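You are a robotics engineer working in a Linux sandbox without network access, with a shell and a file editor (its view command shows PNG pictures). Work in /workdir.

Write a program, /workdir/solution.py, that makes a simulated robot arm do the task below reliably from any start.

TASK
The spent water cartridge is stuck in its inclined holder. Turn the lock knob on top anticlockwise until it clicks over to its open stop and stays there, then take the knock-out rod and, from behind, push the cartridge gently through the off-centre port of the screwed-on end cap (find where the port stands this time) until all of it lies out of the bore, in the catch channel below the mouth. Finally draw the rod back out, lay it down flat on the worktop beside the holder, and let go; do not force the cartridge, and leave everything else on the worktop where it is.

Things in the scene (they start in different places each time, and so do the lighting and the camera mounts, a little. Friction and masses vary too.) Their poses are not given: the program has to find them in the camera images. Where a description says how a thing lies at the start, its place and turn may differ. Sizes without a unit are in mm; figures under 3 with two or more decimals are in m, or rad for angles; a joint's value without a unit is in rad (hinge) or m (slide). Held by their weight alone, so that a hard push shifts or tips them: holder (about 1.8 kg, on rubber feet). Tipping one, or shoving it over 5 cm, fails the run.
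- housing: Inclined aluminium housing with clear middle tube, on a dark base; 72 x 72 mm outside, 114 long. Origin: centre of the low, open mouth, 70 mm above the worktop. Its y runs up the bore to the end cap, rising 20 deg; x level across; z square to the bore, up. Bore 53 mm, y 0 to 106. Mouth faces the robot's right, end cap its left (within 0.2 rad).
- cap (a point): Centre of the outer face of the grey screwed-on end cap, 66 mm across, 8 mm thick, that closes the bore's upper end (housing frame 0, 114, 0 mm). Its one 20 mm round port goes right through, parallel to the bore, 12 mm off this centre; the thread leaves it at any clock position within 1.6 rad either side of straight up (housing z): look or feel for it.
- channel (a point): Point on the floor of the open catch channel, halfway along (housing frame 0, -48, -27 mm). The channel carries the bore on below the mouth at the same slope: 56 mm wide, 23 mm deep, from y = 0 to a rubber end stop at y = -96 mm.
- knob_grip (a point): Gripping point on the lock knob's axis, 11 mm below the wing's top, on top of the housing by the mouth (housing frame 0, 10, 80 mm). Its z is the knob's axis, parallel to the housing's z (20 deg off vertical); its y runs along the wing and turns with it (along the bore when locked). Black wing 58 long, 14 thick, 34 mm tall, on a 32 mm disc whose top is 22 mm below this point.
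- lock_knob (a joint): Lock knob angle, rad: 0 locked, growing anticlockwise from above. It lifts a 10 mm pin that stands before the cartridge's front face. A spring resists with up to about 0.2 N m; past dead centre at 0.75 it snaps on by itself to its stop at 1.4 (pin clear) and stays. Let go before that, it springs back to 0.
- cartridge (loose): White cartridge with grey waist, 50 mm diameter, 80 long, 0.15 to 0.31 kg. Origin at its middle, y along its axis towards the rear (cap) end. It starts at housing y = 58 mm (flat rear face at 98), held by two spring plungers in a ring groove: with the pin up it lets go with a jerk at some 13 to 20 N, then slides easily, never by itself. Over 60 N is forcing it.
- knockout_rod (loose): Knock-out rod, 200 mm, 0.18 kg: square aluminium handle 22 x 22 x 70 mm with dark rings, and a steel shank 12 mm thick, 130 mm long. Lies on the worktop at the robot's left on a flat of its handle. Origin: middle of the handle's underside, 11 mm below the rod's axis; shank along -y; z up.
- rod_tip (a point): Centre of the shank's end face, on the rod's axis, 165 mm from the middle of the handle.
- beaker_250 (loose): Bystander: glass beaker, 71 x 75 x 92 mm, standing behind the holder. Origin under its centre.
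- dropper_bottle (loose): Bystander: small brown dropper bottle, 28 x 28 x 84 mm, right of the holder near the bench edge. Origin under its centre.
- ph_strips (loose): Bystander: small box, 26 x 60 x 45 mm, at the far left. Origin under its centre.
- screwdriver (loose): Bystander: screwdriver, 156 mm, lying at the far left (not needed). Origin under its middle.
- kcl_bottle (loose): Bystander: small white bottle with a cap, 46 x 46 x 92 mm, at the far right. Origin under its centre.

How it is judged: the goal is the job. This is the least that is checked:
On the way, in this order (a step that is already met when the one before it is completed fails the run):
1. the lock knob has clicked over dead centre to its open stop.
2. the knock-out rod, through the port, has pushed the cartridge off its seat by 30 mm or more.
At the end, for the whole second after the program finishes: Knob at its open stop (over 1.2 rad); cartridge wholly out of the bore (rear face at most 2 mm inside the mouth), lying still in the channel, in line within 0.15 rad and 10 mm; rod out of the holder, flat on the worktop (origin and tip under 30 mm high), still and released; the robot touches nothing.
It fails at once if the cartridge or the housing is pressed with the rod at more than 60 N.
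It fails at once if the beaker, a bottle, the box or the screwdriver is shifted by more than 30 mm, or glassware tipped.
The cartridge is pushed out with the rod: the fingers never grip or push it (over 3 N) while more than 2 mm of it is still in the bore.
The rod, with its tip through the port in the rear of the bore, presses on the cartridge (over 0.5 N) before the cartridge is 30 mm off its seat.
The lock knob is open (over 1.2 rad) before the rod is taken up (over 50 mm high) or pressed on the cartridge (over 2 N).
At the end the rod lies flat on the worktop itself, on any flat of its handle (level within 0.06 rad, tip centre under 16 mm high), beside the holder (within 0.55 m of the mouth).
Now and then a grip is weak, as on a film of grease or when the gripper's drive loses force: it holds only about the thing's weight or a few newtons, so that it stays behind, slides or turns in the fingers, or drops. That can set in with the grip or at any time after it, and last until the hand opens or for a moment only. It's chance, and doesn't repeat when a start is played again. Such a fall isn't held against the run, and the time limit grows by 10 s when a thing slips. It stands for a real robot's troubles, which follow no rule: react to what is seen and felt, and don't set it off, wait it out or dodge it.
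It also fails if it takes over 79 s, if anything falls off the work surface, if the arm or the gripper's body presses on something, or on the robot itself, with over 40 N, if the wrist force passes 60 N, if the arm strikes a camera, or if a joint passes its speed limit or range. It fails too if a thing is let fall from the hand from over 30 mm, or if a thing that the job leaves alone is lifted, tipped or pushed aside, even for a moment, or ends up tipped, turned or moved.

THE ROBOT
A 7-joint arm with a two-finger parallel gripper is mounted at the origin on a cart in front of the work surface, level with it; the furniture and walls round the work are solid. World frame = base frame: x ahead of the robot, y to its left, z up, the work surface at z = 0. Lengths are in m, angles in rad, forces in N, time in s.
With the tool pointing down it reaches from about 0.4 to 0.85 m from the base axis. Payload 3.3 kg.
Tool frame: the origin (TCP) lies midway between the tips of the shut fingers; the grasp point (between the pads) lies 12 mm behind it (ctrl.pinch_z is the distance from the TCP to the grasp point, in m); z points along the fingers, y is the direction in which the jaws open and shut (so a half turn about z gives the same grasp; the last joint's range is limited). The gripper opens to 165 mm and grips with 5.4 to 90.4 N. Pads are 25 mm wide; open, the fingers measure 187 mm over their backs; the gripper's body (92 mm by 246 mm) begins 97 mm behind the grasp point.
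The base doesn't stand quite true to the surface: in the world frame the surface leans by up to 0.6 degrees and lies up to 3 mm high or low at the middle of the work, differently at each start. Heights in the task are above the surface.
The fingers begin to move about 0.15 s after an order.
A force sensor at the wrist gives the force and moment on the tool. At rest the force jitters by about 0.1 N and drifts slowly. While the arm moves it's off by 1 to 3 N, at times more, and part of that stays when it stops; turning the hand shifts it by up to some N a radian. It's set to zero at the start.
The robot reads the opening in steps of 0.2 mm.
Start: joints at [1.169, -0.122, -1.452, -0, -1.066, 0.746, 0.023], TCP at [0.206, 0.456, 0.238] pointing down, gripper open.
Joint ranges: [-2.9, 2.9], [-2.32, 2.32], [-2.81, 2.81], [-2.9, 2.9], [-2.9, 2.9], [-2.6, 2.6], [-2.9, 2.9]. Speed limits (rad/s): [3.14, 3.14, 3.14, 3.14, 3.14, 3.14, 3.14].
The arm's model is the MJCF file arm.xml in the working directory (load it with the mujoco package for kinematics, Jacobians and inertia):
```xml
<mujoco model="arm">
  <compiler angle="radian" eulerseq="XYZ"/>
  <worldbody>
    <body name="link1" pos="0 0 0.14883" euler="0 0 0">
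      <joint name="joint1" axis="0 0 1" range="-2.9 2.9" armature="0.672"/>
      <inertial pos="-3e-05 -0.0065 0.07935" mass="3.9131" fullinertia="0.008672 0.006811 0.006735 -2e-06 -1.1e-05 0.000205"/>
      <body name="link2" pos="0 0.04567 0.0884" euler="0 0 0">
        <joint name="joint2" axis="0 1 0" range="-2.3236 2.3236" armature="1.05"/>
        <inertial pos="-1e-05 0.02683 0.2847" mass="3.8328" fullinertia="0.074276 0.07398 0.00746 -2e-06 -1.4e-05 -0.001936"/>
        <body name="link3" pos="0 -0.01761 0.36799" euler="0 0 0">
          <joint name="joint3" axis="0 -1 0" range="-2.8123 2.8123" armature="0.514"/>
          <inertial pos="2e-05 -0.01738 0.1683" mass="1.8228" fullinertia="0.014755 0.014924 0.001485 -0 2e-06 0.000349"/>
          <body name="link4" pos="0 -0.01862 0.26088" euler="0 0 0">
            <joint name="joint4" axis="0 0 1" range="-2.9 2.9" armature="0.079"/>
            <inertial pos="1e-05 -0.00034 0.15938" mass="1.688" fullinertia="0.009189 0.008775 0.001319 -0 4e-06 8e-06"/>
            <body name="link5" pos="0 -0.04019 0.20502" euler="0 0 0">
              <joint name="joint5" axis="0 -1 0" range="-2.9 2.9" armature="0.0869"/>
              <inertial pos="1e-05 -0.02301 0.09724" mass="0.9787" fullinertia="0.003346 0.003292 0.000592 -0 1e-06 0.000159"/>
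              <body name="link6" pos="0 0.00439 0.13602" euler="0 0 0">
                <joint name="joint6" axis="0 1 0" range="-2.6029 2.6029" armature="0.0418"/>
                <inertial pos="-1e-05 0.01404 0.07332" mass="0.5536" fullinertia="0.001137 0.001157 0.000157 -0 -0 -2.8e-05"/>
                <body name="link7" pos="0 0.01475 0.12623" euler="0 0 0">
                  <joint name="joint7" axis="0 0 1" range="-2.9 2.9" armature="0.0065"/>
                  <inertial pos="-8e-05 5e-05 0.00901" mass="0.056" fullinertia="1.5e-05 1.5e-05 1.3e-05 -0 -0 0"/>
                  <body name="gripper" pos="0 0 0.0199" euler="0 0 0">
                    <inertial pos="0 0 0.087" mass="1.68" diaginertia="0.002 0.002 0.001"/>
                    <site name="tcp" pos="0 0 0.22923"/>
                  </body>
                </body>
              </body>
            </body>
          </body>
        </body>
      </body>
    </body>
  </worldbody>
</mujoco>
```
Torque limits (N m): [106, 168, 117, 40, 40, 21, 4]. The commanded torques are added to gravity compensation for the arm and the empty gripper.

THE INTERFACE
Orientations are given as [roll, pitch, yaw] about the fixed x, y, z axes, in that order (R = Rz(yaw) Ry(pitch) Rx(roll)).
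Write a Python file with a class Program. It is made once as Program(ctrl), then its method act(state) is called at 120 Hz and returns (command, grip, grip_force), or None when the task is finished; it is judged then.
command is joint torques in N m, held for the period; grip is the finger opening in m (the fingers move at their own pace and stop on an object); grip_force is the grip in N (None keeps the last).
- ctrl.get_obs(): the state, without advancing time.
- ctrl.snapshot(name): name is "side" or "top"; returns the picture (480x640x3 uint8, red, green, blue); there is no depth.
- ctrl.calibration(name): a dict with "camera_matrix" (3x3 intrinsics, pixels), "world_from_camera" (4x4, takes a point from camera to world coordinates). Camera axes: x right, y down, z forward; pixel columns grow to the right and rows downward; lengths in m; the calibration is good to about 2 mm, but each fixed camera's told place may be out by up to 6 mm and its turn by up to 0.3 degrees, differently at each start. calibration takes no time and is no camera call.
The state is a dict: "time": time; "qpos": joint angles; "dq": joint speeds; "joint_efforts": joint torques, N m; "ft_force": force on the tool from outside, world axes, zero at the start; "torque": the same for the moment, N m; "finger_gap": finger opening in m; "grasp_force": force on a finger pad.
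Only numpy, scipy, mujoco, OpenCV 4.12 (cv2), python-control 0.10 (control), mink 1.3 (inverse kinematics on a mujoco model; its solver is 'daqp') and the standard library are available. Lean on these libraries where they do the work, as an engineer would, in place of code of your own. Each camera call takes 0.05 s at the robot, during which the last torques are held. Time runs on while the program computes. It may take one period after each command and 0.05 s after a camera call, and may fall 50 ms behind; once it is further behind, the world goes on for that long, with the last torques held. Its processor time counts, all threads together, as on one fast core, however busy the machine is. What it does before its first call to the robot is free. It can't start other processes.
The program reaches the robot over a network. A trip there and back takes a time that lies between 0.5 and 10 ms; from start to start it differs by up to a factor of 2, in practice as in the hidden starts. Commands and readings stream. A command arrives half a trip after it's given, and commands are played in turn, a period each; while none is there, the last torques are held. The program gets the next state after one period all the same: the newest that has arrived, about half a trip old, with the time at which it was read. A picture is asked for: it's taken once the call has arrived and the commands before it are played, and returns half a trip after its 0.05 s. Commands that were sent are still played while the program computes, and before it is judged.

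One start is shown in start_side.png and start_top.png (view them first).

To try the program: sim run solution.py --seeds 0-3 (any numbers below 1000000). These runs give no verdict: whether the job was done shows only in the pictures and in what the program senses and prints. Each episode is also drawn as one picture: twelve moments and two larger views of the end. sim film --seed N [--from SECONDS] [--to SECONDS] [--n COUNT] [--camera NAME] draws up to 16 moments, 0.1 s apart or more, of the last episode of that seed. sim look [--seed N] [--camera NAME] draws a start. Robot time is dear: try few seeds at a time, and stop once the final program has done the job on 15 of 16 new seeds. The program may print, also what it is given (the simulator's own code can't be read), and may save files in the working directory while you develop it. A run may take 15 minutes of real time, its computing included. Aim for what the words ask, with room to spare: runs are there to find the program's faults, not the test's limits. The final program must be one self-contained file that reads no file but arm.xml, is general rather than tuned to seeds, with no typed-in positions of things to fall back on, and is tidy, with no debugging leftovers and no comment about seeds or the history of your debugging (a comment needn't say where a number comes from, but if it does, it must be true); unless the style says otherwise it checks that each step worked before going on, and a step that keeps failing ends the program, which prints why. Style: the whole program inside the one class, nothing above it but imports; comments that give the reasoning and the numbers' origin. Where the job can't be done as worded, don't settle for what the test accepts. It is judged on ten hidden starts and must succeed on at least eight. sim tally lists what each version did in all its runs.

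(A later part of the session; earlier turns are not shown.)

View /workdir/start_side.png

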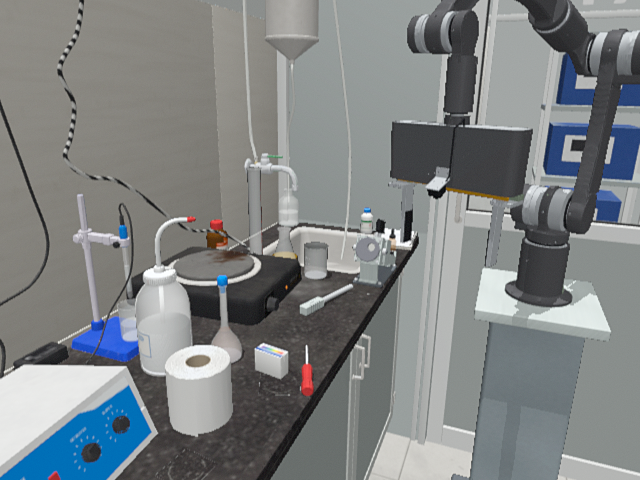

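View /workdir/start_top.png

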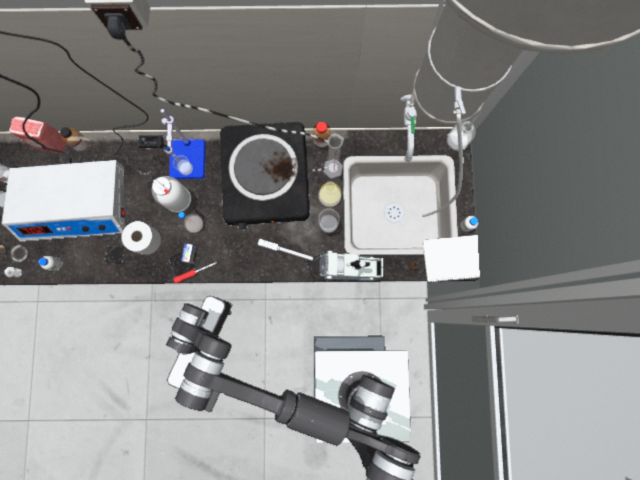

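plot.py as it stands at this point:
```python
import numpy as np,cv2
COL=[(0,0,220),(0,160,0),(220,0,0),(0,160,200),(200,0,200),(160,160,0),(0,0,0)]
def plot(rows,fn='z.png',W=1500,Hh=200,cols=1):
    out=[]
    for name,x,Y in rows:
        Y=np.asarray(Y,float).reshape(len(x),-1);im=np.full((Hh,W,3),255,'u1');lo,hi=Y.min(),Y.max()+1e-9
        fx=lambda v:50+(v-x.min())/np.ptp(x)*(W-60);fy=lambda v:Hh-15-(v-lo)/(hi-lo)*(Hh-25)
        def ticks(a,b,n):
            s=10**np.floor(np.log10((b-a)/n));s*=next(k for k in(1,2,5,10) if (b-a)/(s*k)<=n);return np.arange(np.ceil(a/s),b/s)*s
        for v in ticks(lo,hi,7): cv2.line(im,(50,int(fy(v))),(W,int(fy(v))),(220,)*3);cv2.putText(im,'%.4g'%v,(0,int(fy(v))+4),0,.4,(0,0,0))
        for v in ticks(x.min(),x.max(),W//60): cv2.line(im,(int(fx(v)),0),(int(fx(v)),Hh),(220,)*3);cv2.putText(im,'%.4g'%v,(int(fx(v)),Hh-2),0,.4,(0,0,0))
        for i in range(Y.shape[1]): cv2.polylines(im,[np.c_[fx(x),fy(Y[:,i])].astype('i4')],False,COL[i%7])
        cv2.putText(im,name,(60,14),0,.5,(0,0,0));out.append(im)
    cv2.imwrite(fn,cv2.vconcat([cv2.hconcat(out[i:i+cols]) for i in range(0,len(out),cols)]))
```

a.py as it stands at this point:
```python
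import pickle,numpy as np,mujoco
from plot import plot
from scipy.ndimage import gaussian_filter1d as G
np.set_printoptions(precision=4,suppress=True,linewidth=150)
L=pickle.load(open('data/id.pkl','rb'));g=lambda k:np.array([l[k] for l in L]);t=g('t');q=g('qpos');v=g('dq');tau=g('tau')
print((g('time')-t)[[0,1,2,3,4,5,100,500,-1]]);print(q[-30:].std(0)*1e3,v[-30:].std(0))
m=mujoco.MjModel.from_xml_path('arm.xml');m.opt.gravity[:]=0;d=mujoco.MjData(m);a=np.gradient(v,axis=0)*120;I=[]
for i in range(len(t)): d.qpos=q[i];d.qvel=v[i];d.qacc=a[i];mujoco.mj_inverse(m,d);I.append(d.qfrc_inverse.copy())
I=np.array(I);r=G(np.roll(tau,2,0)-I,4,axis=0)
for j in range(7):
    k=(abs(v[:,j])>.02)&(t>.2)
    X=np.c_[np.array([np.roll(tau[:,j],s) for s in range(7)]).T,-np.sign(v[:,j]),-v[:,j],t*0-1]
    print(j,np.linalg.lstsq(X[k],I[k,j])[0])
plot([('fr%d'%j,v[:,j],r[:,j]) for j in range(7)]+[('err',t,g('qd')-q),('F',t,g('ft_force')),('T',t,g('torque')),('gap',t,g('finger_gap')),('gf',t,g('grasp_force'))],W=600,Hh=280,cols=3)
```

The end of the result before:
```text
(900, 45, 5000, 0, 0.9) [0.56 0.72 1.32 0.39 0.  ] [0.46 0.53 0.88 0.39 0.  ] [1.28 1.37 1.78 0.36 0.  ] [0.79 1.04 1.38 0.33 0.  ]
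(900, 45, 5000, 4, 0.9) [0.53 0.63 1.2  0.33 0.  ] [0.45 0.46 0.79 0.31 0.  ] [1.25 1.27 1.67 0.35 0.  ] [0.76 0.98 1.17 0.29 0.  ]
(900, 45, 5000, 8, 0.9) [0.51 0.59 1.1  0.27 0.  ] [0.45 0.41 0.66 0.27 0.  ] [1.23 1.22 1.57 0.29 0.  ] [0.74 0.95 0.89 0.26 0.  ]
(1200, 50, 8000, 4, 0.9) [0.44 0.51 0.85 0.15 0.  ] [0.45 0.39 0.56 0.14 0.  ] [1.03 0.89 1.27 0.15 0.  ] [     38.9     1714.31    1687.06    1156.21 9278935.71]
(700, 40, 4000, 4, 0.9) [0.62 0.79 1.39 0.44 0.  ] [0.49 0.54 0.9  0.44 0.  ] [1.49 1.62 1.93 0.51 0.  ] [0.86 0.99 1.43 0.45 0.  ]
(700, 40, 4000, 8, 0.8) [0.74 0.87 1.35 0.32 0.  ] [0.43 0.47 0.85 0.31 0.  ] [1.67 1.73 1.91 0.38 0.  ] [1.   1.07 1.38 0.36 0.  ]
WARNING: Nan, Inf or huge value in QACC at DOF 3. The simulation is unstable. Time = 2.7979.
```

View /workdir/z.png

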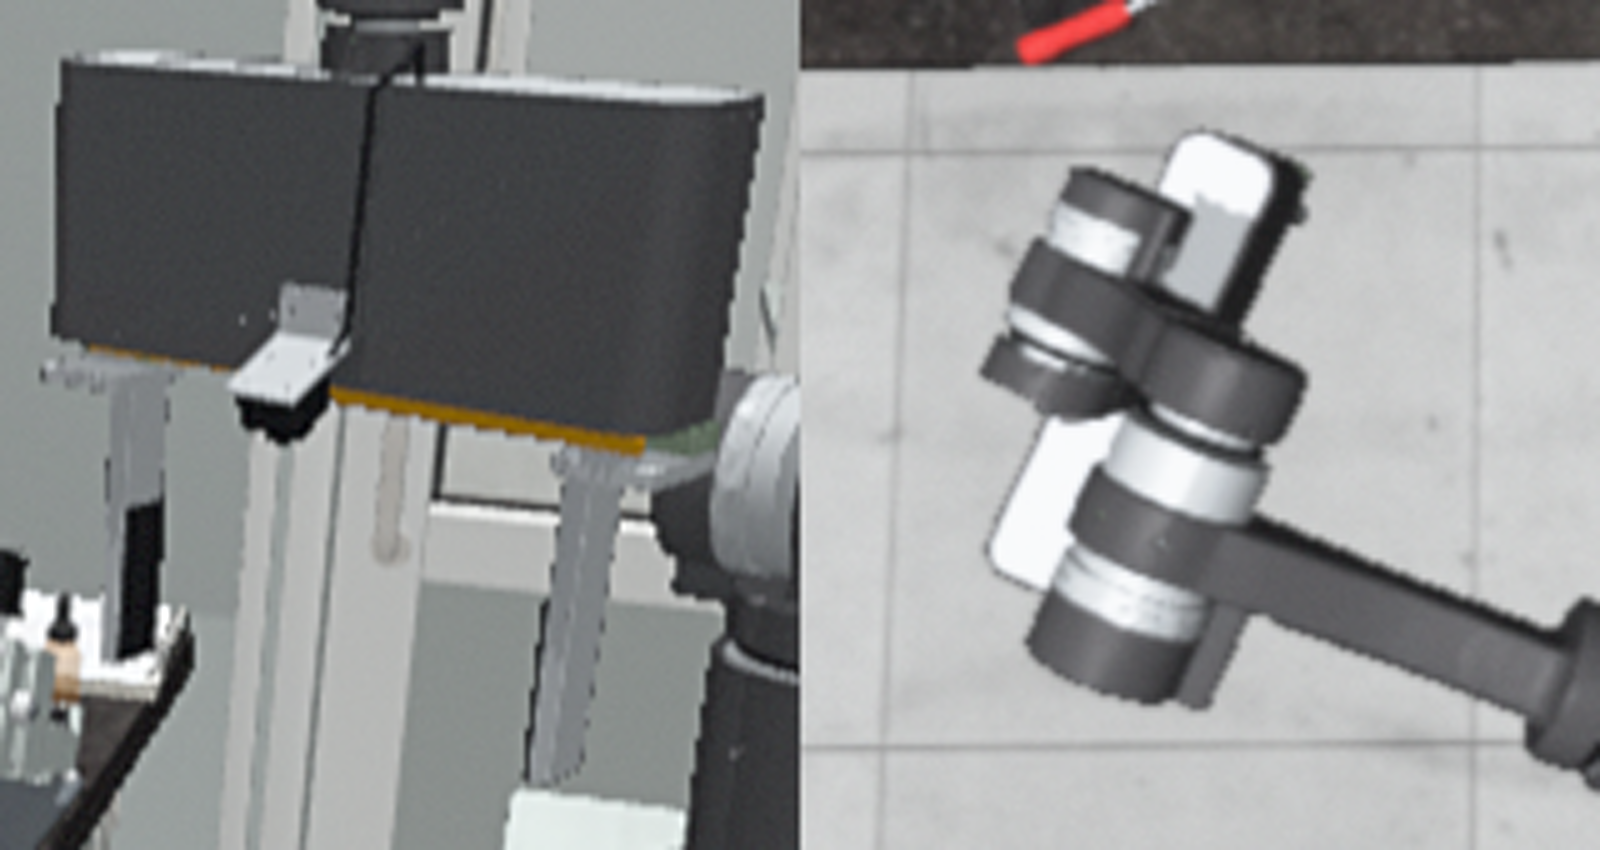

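```bash
cd /workdir; rm -f MUJOCO_LOG.TXT; cat > head.part <<'E'
import cv2
import mink
import mujoco
import numpy as np
from scipy.ndimage import map_coordinates
from scipy.optimize import minimize
from scipy.spatial.transform import Rotation


class Program:
    """Unlock the holder, push the cartridge out with the rod, and put the rod back.

    The cameras place things to about 15 mm, but the shank has only 4 mm of play in the port. So the
    pictures supply what is relative (headings, the port on its cap), and the hand feels the rest:
    the knob's axis while it turns it, then the housing's top.

    The steps are generators that yield one torque command per period. The "hand" is the grasp point.
    Its frame is laid like the housing's and the rod's: x across the jaws, y from the rod's tip to its
    handle, z from the fingers up to the wrist.
    """

    class Failed(Exception):
        """A step did not work; the message says why."""

    DT = 1 / 120
    X, Y, Z = np.eye(3)
    TOOL_IN_HAND = np.array([[0.0, 1, 0], [1, 0, 0], [0, 0, -1]])   # leaves joint 7 room for the knob's turn

    # From the task's description; points are in the housing frame.
    SLOPE = np.radians(20)
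    MOUTH_HEIGHT = 0.070
    CAP = np.array([0, 0.114, 0])
    PORT_OFFSET = 0.012
    KNOB = np.array([0, 0.010, 0.080])
    KNOB_STOP = 1.4
    HANDLE = 0.022
    ROD_TIP = 0.165

    # Joint friction (N m, N m s/rad), fitted to a slow sweep of the arm in free air.
    DRY_FRICTION = np.array([1.7, 4.0, 3.1, 0.55, 0.85, 0.48, 0.04])
    WET_FRICTION = np.array([3.0, 3.0, 2.0, 0.8, 0.9, 0.7, 0.28])
    # PID per unit inertia, 30 rad/s; on the arm's model it is still stable with 20 ms of delay.
    KP, KD, KI = 900.0, 45.0, 5000.0

    def __init__(self, ctrl):
        self.ctrl = ctrl
        self.model = mujoco.MjModel.from_xml_path("arm.xml")
        self.arm = mujoco.MjData(self.model)
        self.plan = mink.Configuration(self.model)
        self.tool_task = mink.FrameTask("tcp", "site", position_cost=1.0, orientation_cost=0.3)
        self.posture_task = mink.PostureTask(self.model, cost=1e-3, gain=0.01)
        self.limits = [mink.ConfigurationLimit(self.model),
                       mink.VelocityLimit(self.model, {f"joint{i}": 2.4 for i in range(1, 8)})]
        self.lever = self.model.site("tcp").pos[2] - ctrl.pinch_z      # wrist sensor to grasp point

        self.camera = {name: ctrl.calibration(name) for name in ("top", "side")}
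        self.camera_shift = {name: np.zeros(3) for name in self.camera}
        self.image = {}

        self.wrench, self.wrench_zero = np.zeros(6), np.zeros(6)
        self.sense(ctrl.get_obs())
        self.plan.update(self.state["qpos"])
        self.posture_task.set_target(self.state["qpos"])
        self.goal, self.goal_axes = self.hand.copy(), self.hand_axes.copy()
        self.speed, self.integral = np.zeros(7), np.zeros(7)
        self.grip, self.grip_force = self.state["finger_gap"], 30.0
        self.steps = self.job()

    def act(self, state):
        self.sense(state)
        try:
            return next(self.steps), self.grip, self.grip_force
        except StopIteration:
            print("Done.")
        except self.Failed as failure:
            print(f"Giving up: {failure}.")
        return None

E
cat > mot.part <<'E'
    # ------------------------------------------------------------------ moving and feeling

    @staticmethod
    def frame(yaw, pitch=0.0, turn=0.0):
        return Rotation.from_euler("ZXZ", [yaw, pitch, turn]).as_matrix()

    def housing(self, points):
        """Housing frame to world."""
        return self.mouth + np.asarray(points) @ self.axes.T

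    def sense(self, state):
        self.state = state
        self.arm.qpos[:] = state["qpos"]
        mujoco.mj_forward(self.model, self.arm)
        tcp, gripper = self.arm.site("tcp"), self.arm.body("gripper")
        self.hand_axes = tcp.xmat.reshape(3, 3) @ self.TOOL_IN_HAND.T
        self.hand = tcp.xpos + self.ctrl.pinch_z * self.hand_axes[:, 2]
        # The moment reading includes the gripper's own weight, whose lever changes with its tilt.
        own = np.cross(gripper.xipos - gripper.xpos, self.model.body("gripper").mass * self.model.opt.gravity)
        self.wrench += 0.25 * (np.r_[state["ft_force"], state["torque"] - own] - self.wrench)

    def load(self):
        """Force and moment since the last tare, in hand axes."""
        return (self.wrench - self.wrench_zero).reshape(2, 3) @ self.hand_axes

    def side_force(self):
        """Force across the fingers (hand x, y), taken from the moment, which is far less noisy in motion."""
        return np.cross(self.Z, self.load()[1]) / self.lever

    def servo(self):
        """Torques for one period that take the hand to its goal."""
        tcp = self.goal - self.ctrl.pinch_z * self.goal_axes[:, 2]
        self.tool_task.set_target(mink.SE3.from_rotation_and_translation(
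            mink.SO3.from_matrix(self.goal_axes @ self.TOOL_IN_HAND), tcp))
        error = self.plan.q - self.state["qpos"]
        speed = mink.solve_ik(self.plan, [self.tool_task, self.posture_task], self.DT, "daqp",
                              damping=1e-6, limits=self.limits)
        self.plan.integrate_inplace(speed, self.DT)
        self.integral += self.KI * self.DT * np.clip(error, -0.03, 0.03)
        acceleration = (np.clip((speed - self.speed) / self.DT, -8, 8) + self.KP * error
                        + self.KD * (speed - self.state["dq"]) + self.integral)
        self.speed = speed
        torque = np.zeros(7)
        mujoco.mj_mulM(self.model, self.arm, torque, acceleration)
        return torque + 0.9 * self.DRY_FRICTION * np.tanh((speed + 6 * error) / 0.01) + self.WET_FRICTION * speed

    def wait(self, seconds):
        for _ in range(round(seconds / self.DT)):
            yield self.servo()

    def tare(self):
        yield from self.wait(0.25)
        self.wrench_zero = self.wrench.copy()

    def rest(self):
        """Stop and let the joints' friction hold the arm, as the torques freeze while pictures are worked on."""
        yield from self.wait(0.25)
        self.integral[:] = 0
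        yield np.zeros(7)

    def ramp(self, seconds):
        """Minimum-jerk progress from 0 to 1, one value per period."""
        s = np.linspace(0, 1, round(seconds / self.DT) + 1)[1:]
        return s ** 3 * (10 - 15 * s + 6 * s ** 2)

    def move(self, place, axes=None, speed=0.25, until=None):
        """Straight move at a mean speed; returns True if until() cut it short."""
        start, start_axes = self.goal, self.goal_axes
        turn = np.zeros(3) if axes is None else Rotation.from_matrix(axes @ start_axes.T).as_rotvec()
        distance = np.linalg.norm(place - start)
        # Short moves are held to about 1.5 m/s^2, turns to a mean 0.9 rad/s.
        for s in self.ramp(max(distance / speed, 2 * np.sqrt(distance), np.linalg.norm(turn) / 0.9 + 0.2)):
            if until and until():
                return True
            self.goal = start + s * (place - start)
            self.goal_axes = Rotation.from_rotvec(s * turn).as_matrix() @ start_axes
            yield self.servo()
        return False

    def creep(self, direction, distance, speed, until, comply=None):
        """Advance at a steady speed; returns True if until() came true within the distance."""
        gone, now = 0.0, 0.0
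        while gone < distance:
            if until():
                return True
            now = min(speed, now + 0.3 * self.DT, np.sqrt(0.6 * (distance - gone)))     # 0.3 m/s^2 at both ends
            gone += now * self.DT + 1e-7
            self.goal = self.goal + direction * now * self.DT
            if comply:
                comply()
            yield self.servo()
        return False

    def give_way(self, force, slack, rate):
        """Shift the goal with the part of a force (hand axes) beyond the slack, at rate m/s per N."""
        excess = force - np.clip(force, -slack, slack)
        self.goal = self.goal + self.goal_axes @ np.clip(rate * excess, -0.04, 0.04) * self.DT

    def touch(self, direction, distance):
        """Feel for a surface; returns where the hand met it, or None. 5 N is well over the sensor's error."""
        yield from self.tare()
        if (yield from self.creep(direction, distance, 0.015, lambda: -self.hand_axes @ self.load()[0] @ direction > 5)):
            return self.hand.copy()
        return None

E
cat > job.part <<'E'
    def job(self):
        yield from self.rest()
        self.look("top","side")
        print(self.find_holder(), self.find_port())
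        rod,ryaw,_=self.find_from_above(self.rod_outline(),.011,np.arange(-.8,.8,.08))
        m0=self.mouth.copy()
        up=self.axes[:,2]
        knob=self.housing(self.KNOB+[0.5*(self.cap_seen-self.mouth)@self.axes[:,0],0,0.002])
        self.grip=.06
        yield from self.move(knob+.05*up,self.axes,.3)
        yield from self.move(knob,speed=.08)
        yield from self.tare()
        self.grip_force=25
        for g in np.r_[np.linspace(.05,0.008,120),np.zeros(50)]:
            self.grip=g
            self.give_way(self.side_force()*self.X,.3,.008)
            yield self.servo()
        print('gap',self.state['finger_gap'],(self.hand-knob)@self.axes)
        A=[];B=[]
        for s in np.r_[self.ramp(2.8),np.ones(30)]:
            self.goal_axes=self.frame(self.yaw,self.SLOPE,s*1.38)
            self.give_way(self.side_force(),.5,.006)
            A.append(self.hand_axes[:,0]@self.axes[:,:2]);B.append(self.hand_axes[:,0]@(self.hand-knob))
            yield self.servo()
        c=np.linalg.lstsq(A,B)[0];print('pivot',c,np.std(A@c-B),(self.hand-knob)@self.axes)
        self.mouth=self.mouth+knob-.002*up+self.axes[:,:2]@c-self.housing(self.KNOB)
        self.grip=.04
        yield from self.wait(.4)
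        yield from self.move(self.goal+.04*up)
        self.grip=0
        yield from self.move(self.housing([0,.091,.11]),self.axes)
        yield from self.move(self.housing([0,.091,.036+.0115+.012]))
        p=yield from self.touch(-up,.025)
        dz=(p-self.mouth)@up-.036-.0115
        self.mouth=self.mouth+dz*up
        print('mouth shift',self.mouth-m0,'side',(self.housing(self.CAP)-self.cap_seen)@self.axes)
        rod=rod+self.mouth-m0
        R=self.frame(ryaw);g=rod-.015*R[:,1]
        yield from self.move(self.goal+.04*self.Z)
        self.grip=.05
        yield from self.move(np.r_[g[:2],self.goal[2]],R)
        yield from self.move(g+.01*self.Z,speed=.15)
        p=yield from self.touch(-self.Z,.02)
        print('table',p[2]-.0115)
        g[2]=p[2]+.0015
        yield from self.move(g)
        self.grip_force=80
        for gg in np.r_[np.linspace(.04,0.018,40),np.zeros(50)]:
            self.grip=gg
            yield self.servo()
        print('gap',self.state['finger_gap'],self.state['grasp_force'])
        tip=np.array([0,-.15,-.002])
        yield from self.move(g+.025*self.Z)
        cap=self.housing(self.CAP)
        yield from self.move(np.r_[cap[:2]+[.045,.21],self.goal[2]],self.frame(0))
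        yield from self.rest()
        self.look("top","side")
        yield from self.move(self.housing(self.port+.03*self.Y-tip),self.axes,.15)
        yield from self.move(self.housing(self.port+.008*self.Y-tip))
        yield from self.tare()
        fw=-self.axes[:,1]
        def where(): return (self.hand+self.hand_axes@tip-self.housing(self.port))@self.axes
        def comply(): self.give_way(np.r_[self.side_force()[0],0,self.load()[0][2]],np.array([1,1,3]),.002)
        r=yield from self.creep(fw,.032,.015,lambda:self.side_force()[1]>3)
        print(r,where())
        if where()[1]<-.01:
            r=yield from self.creep(fw,.02,.008,lambda:self.side_force()[1]>35)
            print(r,where())
            r=yield from self.creep(fw,.122+where()[1],.04,lambda:self.side_force()[1]>15,comply)
            print(r,where())
            r=yield from self.creep(fw,.015,.012,lambda:self.side_force()[1]>6,comply)
            print(r,where())
        yield from self.creep(-fw,.025-where()[1],.07,lambda:False,comply)
        yield from self.move(g+.012*self.Z+.02*self.Y,R,.15)
        p=yield from self.touch(-self.Z,.02)
        self.grip=.05
        yield from self.wait(.5)
        yield from self.move(self.goal+.2*self.Z)
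        yield from self.move(np.array([.26,.42,.24]),self.frame(0))
        yield from self.rest()
        self.look("top","side")

E
cat > dev.part <<'E'


import pickle
Base=Program
class Program(Base):
    def __init__(s,c):
        np.set_printoptions(precision=4,suppress=True)
        s.L=[];s.P=[]
        super().__init__(c)
        s.key='%d'%(abs(s.camera['side']['world_from_camera'][0][3])*1e7);print('log',s.key)
    def look(s,*c):
        super().look(*c)
        s.P.append(dict(t=s.state['time'],image=dict(s.image),hand=s.hand,hand_axes=s.hand_axes))
    def act(s,st):
        r=super().act(st)
        g=s.steps;names=[]
        while g is not None and hasattr(g,'gi_code'): names.append(g.gi_code.co_name);g=g.gi_yieldfrom
        s.L.append(dict(st,hand=s.hand,hand_axes=s.hand_axes,goal=s.goal,goal_axes=s.goal_axes,load=s.load(),side=s.side_force(),wrench=s.wrench.copy(),names=names))
        if r is None: pickle.dump(dict(L=s.L,P=s.P,**{k:getattr(s,k,None) for k in('camera','camera_shift','mouth','axes','yaw','port','cap_seen')}),open('/workdir/data/L%s.pkl'%s.key,'wb'))
        return r
E
cat > lg.py <<'E'
import pickle,sys,numpy as np
from plot import plot
from scipy.spatial.transform import Rotation as Ro
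D=pickle.load(open('data/L%s.pkl'%sys.argv[1],'rb'));a,b=map(float,sys.argv[2:4]) if len(sys.argv)>2 else (0,999)
L=[l for l in D['L'] if a<=l['time']<=b];g=lambda k:np.array([l[k] for l in L]);t=g('time');A=D['axes']
plot([('hand(housing)',t,(g('hand')-D['mouth'])@A*1e3),('err mm',t,(g('hand')-g('goal'))@A*1e3),('rot err',t,Ro.from_matrix(g('goal_axes').transpose(0,2,1)@g('hand_axes')).as_rotvec()),('F',t,g('load')[:,0]),('side',t,g('side')),('Mz',t,g('load')[:,1,2]),('gap/force',t,np.c_[g('finger_gap').clip(0,.07)*1e3,g('grasp_force')])],W=1700)
E
cat head.part job.part mot.part vis.part dev.part > dev.py; sim run dev.py --seeds 0; python lg.py 1149270
```

View /workdir/z.png

```text
seed 0: ran (37.82 s, 0.53 s of it while the program computed)
  peaks (forces smoothed over 0.04 s; joint_speed as a share of its limit): {'wrist_N': 48.93, 'joint_speed': 0.7}
  printed:
    log 1149270
    0.9436406 (np.float32(0.74838793), np.float32(0.773826), np.float64(-0.9))
    gap 0.013949999999999999 [-0.0015  0.0003 -0.0003]
    pivot [-0.0014  0.0014] 7.40805023288501e-05 [0.0005 0.001  0.0001]
    mouth shift [-0.0024  0.0008  0.0025] side [-0.0004  0.0014  0.0101]
    table 0.004325967312313328
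    gap 0.021575999999999998 79.9679446220398
    True [ 0.0024 -0.0173 -0.0005]
    False [-0.0003 -0.0386 -0.    ]
    False [ 0.0038 -0.1231 -0.0001]
    True [-0.002  -0.1287 -0.0004]
    Done.
seed 0 drawn, picture: /workdir/pics/film_14_0.png
1 run
```

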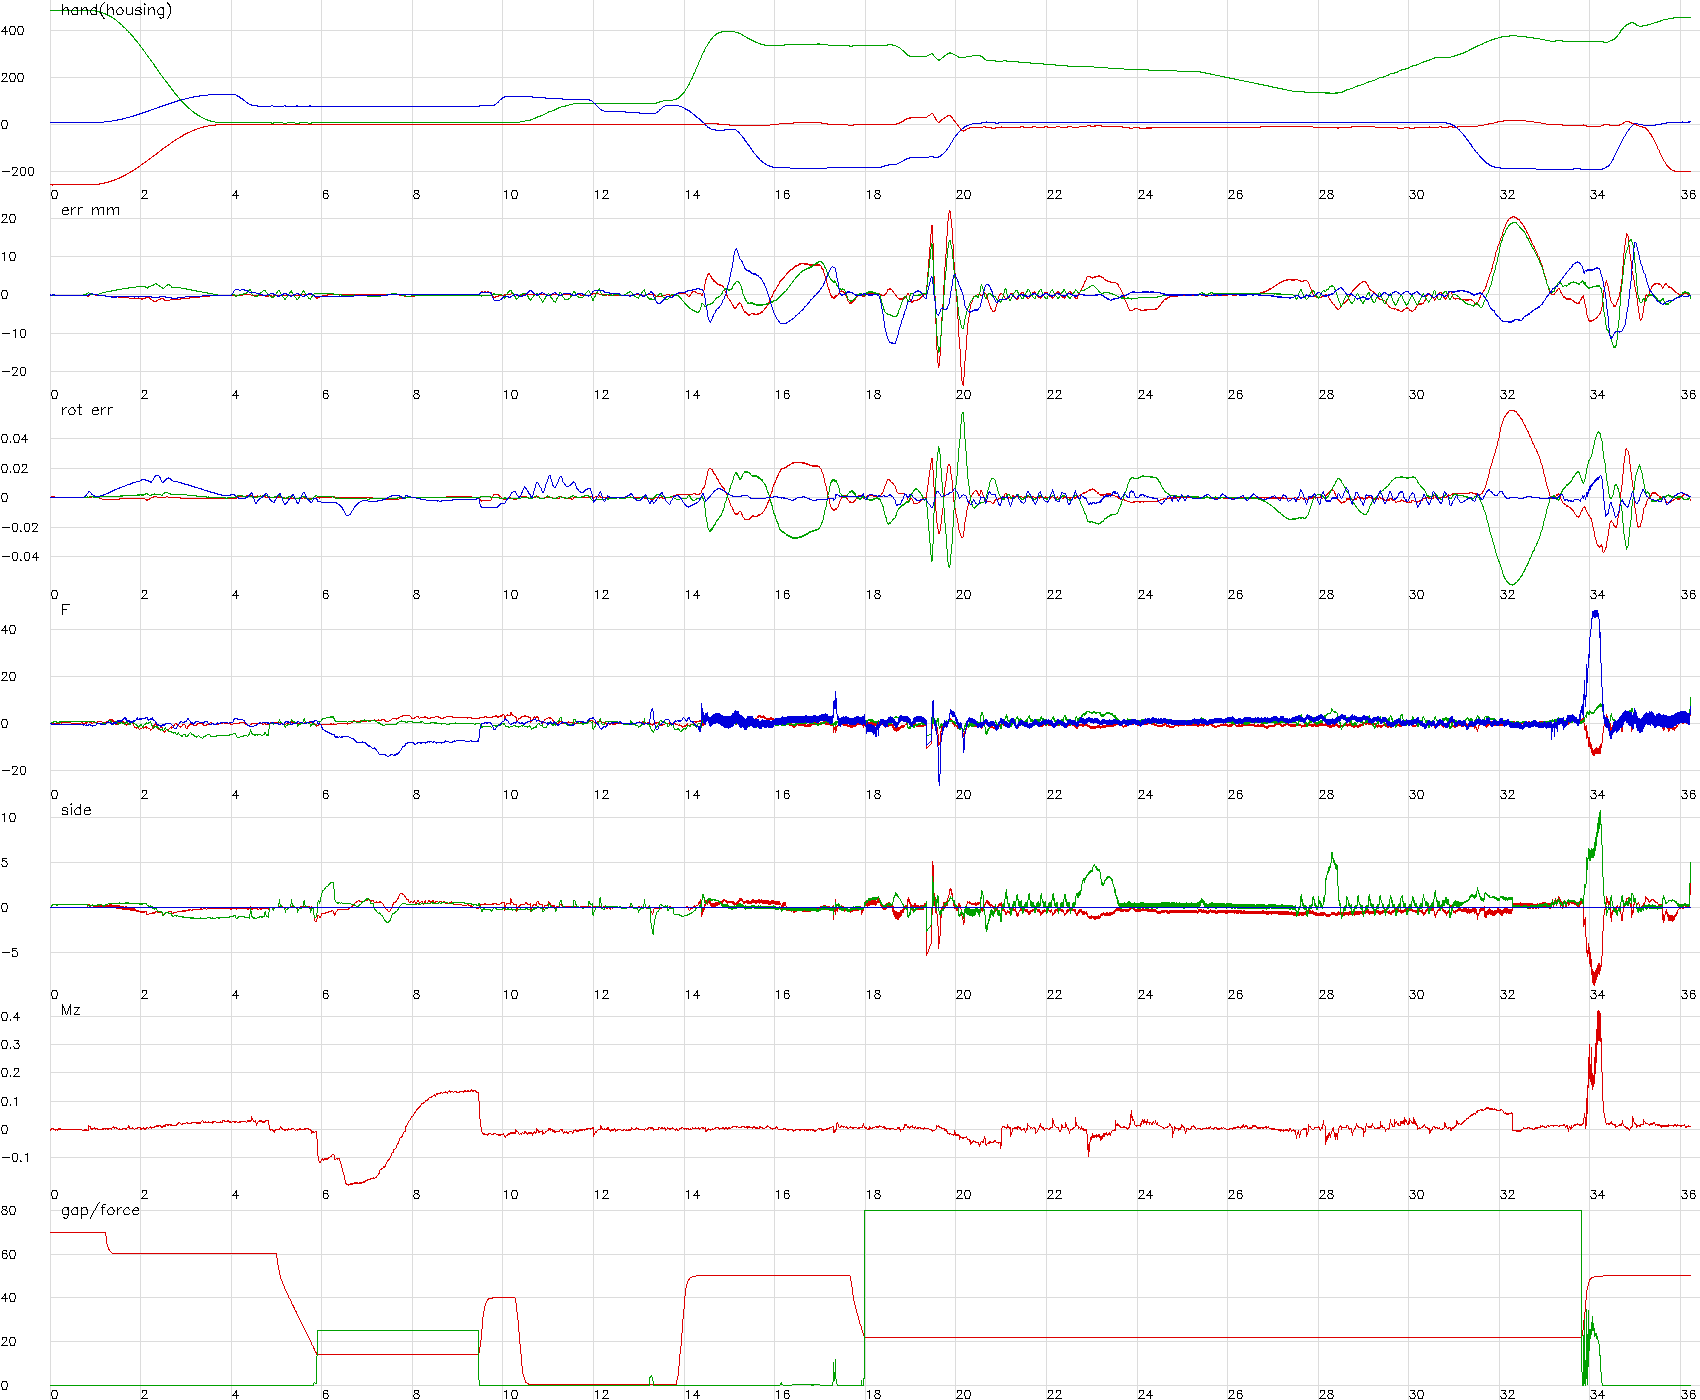

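```bash
cd /workdir; cat > a.py <<'E'
import pickle,numpy as np
from plot import plot
import dev
D=pickle.load(open('data/L1149270.pkl','rb'));L=D['L'];g=lambda k:np.array([l[k] for l in L]);t=g('time')
class C:
    pinch_z=.0115
    def calibration(s,n):return D['camera'][n]
    def get_obs(s):return L[0]
p=dev.Base(C());S=[];T=[];Q=[]
for l in L:
    p.sense(l);p.goal=l['goal'];p.goal_axes=l['goal_axes'];Q.append(p.plan.q);T.append(p.servo());S.append(p.speed)
S=np.array(S);Q=np.array(Q);R=[]
for a,b in((4.8,5.8),(14.1,14.8),(21,22)):
    k=(t>a)&(t<b);R+=[('plan v',t[k],S[k]),('dq',t[k],g('dq')[k]),('err',t[k],(Q-g('qpos'))[k])]
R+=[('q',t,g('qpos')),('plan v',t,S),('dt',t[1:],np.diff(t).clip(0,.03))]
plot(R,W=620,Hh=300,cols=3)
E
python a.py
```

View /workdir/z.png

View /workdir/pics/film_14_0.png

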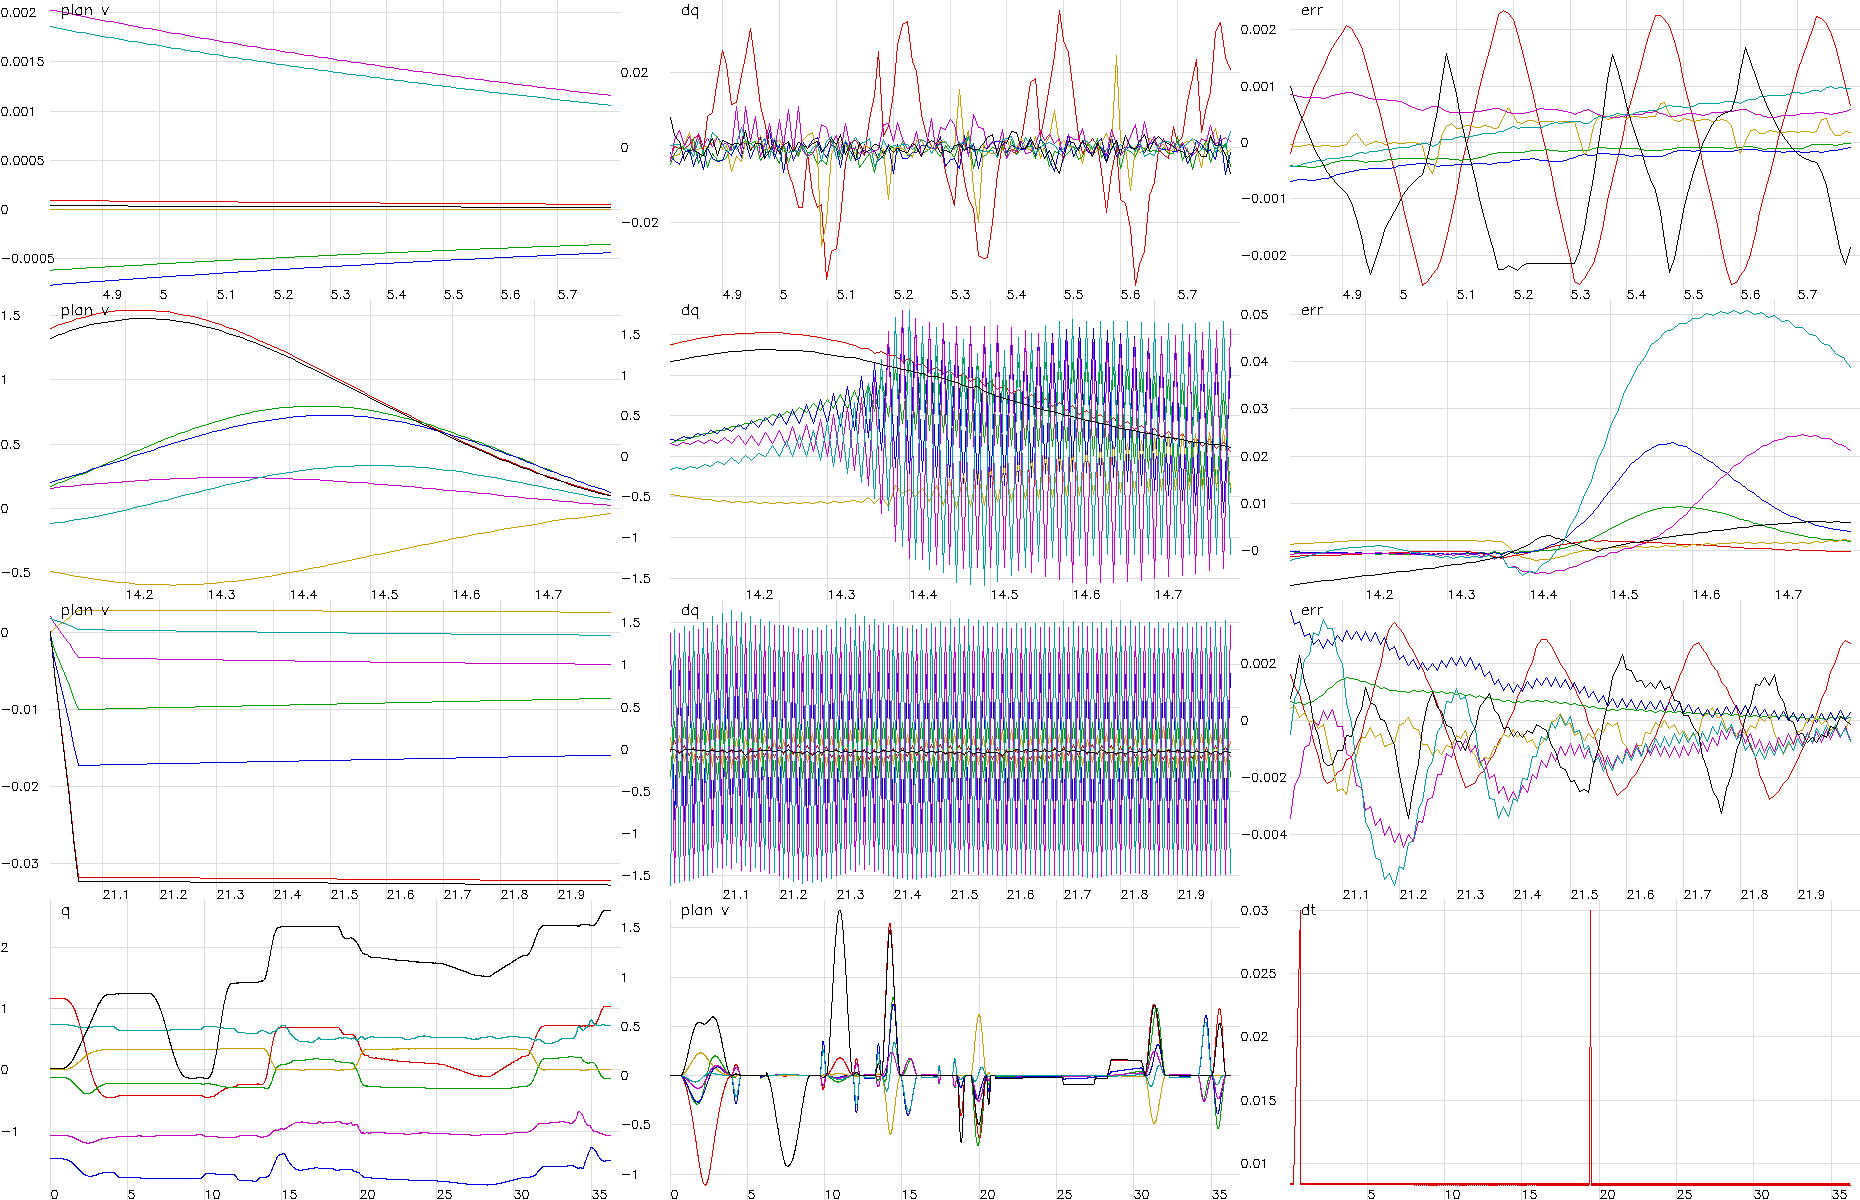

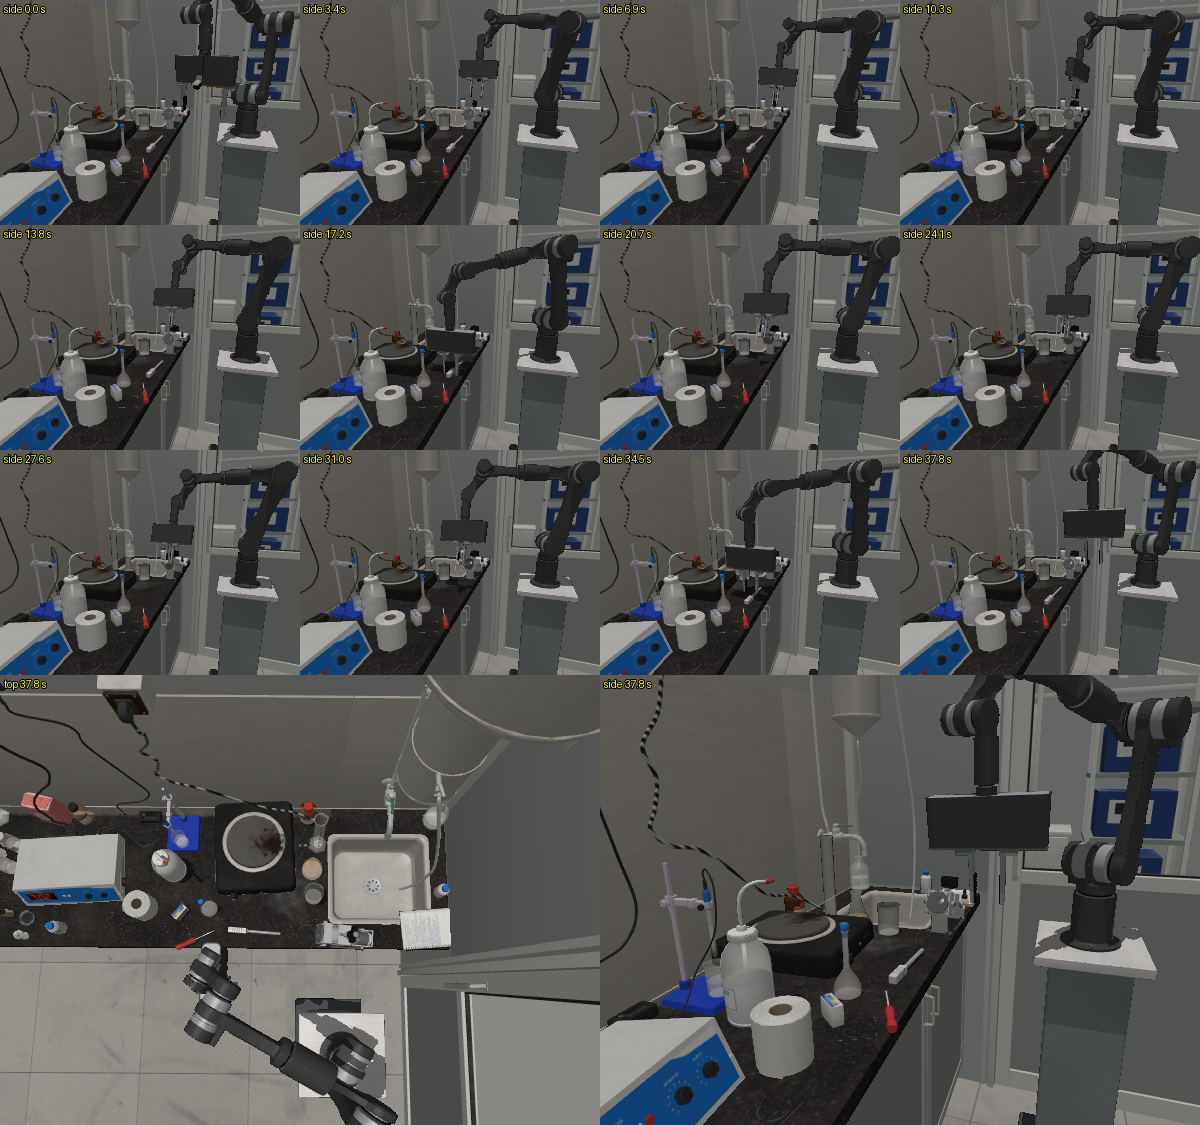

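```bash
cd /workdir; cat > a.py <<'E'
import pickle,numpy as np,mujoco,scipy.linalg as sl
from plot import plot
from scipy.ndimage import gaussian_filter1d as G
np.set_printoptions(precision=3,suppress=True,linewidth=150)
L=pickle.load(open('data/id.pkl','rb'));g=lambda k:np.array([l[k] for l in L]);t=g('t');q=g('qpos');v=g('dq');tau=g('tau')
m=mujoco.MjModel.from_xml_path('arm.xml');d=mujoco.MjData(m);A=m.dof_armature
for qq in(q[0],[0.681,0.171,-1.614,0,-0.964,0.393,2.7]):
    d.qpos=qq;mujoco.mj_forward(m,d);M=np.zeros((7,7))
    for i in range(7): mujoco.mj_mulM(m,d,M[i],np.eye(7)[i])
    print('eig',sl.eigh(M,np.diag(A))[0])
k=np.arange(490,950);w=np.diff(q,axis=0)*120
for nm,y in(('dv',(v[k+1]-v[k])*120),('ddq',(w[k]-w[k-1])*120)):
  X=np.hstack([tau[k-s] for s in range(5)]+[np.sign(v[k]),v[k],q[k],k[:,None]*0+1]);B=np.linalg.lstsq(X,y)[0]
  print(nm);print(B[:7]*np.sqrt(np.outer(A,A)));[print('lag',s,np.diag(B[7*s:7*s+7])*A) for s in range(1,5)]
print('rigid');print(np.linalg.inv(M)*np.sqrt(np.outer(A,A)))
e=np.cumsum((v[1:]+v[:-1])/2-w,0)/120;R=[]
for j in range(7): R+=[('int dq - q %d'%j,t[:470],e[:470,j]*1e3)]
for j in (0,3,5): R+=[('dq, diff q %d'%j,t[600:680],np.c_[(v[1:]+v[:-1])[600:680,j]/2,w[600:680,j]])]
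L=pickle.load(open('data/L1149270.pkl','rb'))['L'];t=g('time');q=g('qpos');v=g('dq');k=(t>4.8)&(t<5.8)
for j in (0,3): R+=[('dq, diff q %d'%j,t[k],np.c_[v[k,j],np.gradient(q[:,j])[k]*120])]
plot(R,W=560,Hh=250,cols=3)
E
python a.py
```

View /workdir/z.png

```text
eig [1.094 1.156 1.493 1.564 4.644 5.291 6.778]
eig [1.077 1.155 1.528 1.735 3.973 5.567 8.238]
dv
[[ 0.7   -0.011 -0.002 -0.024 -0.002 -0.002 -0.   ]
 [ 0.002  0.577  0.036 -0.004 -0.024  0.001 -0.006]
 [-0.007  0.052  0.458  0.003 -0.06  -0.008  0.   ]
 [-0.021 -0.007 -0.015  0.418  0.019  0.009  0.004]
 [-0.044  0.062 -0.098 -0.002  0.426  0.142  0.004]
 [ 0.01  -0.002 -0.045 -0.009  0.151  0.356  0.007]
 [ 0.096 -0.025 -0.05   0.067  0.029  0.024  0.489]]
lag 1 [-0.091 -0.345 -0.227 -0.074 -0.157 -0.109 -0.033]
lag 2 [-0.057 -0.081  0.095  0.     0.065 -0.004 -0.016]
lag 3 [-0.025  0.07  -0.006 -0.008 -0.    -0.031  0.007]
lag 4 [ 0.008  0.063  0.028  0.014 -0.023 -0.03  -0.005]
ddq
[[ 0.038  0.011  0.005 -0.01  -0.003  0.001  0.002]
 [-0.022  0.102  0.066  0.023 -0.021  0.01  -0.001]
 [ 0.004  0.071  0.11   0.002 -0.055 -0.015  0.003]
 [-0.11  -0.01  -0.012  0.123  0.014  0.015 -0.003]
 [ 0.022 -0.032 -0.085 -0.016  0.217  0.154 -0.001]
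 [ 0.059  0.012 -0.    -0.039  0.147  0.206  0.   ]
 [-0.047 -0.031 -0.016  0.01   0.009  0.002  0.093]]
lag 1 [0.108 0.245 0.249 0.217 0.128 0.163 0.383]
lag 2 [ 0.034 -0.047 -0.106 -0.007 -0.028 -0.071  0.156]
lag 3 [ 0.027 -0.053 -0.044 -0.011 -0.016 -0.026  0.063]
lag 4 [-0.015 -0.029  0.016 -0.019 -0.02  -0.021  0.028]
rigid
[[ 0.407  0.021 -0.005 -0.195 -0.009 -0.004  0.007]
 [ 0.021  0.426  0.208 -0.018 -0.035  0.034  0.   ]
 [-0.005  0.208  0.412  0.019 -0.155  0.036 -0.   ]
 [-0.195 -0.018  0.019  0.348  0.006  0.008 -0.005]
 [-0.009 -0.035 -0.155  0.006  0.542  0.351 -0.   ]
 [-0.004  0.034  0.036  0.008  0.351  0.577 -0.   ]
 [ 0.007  0.    -0.    -0.005 -0.    -0.     0.865]]
```

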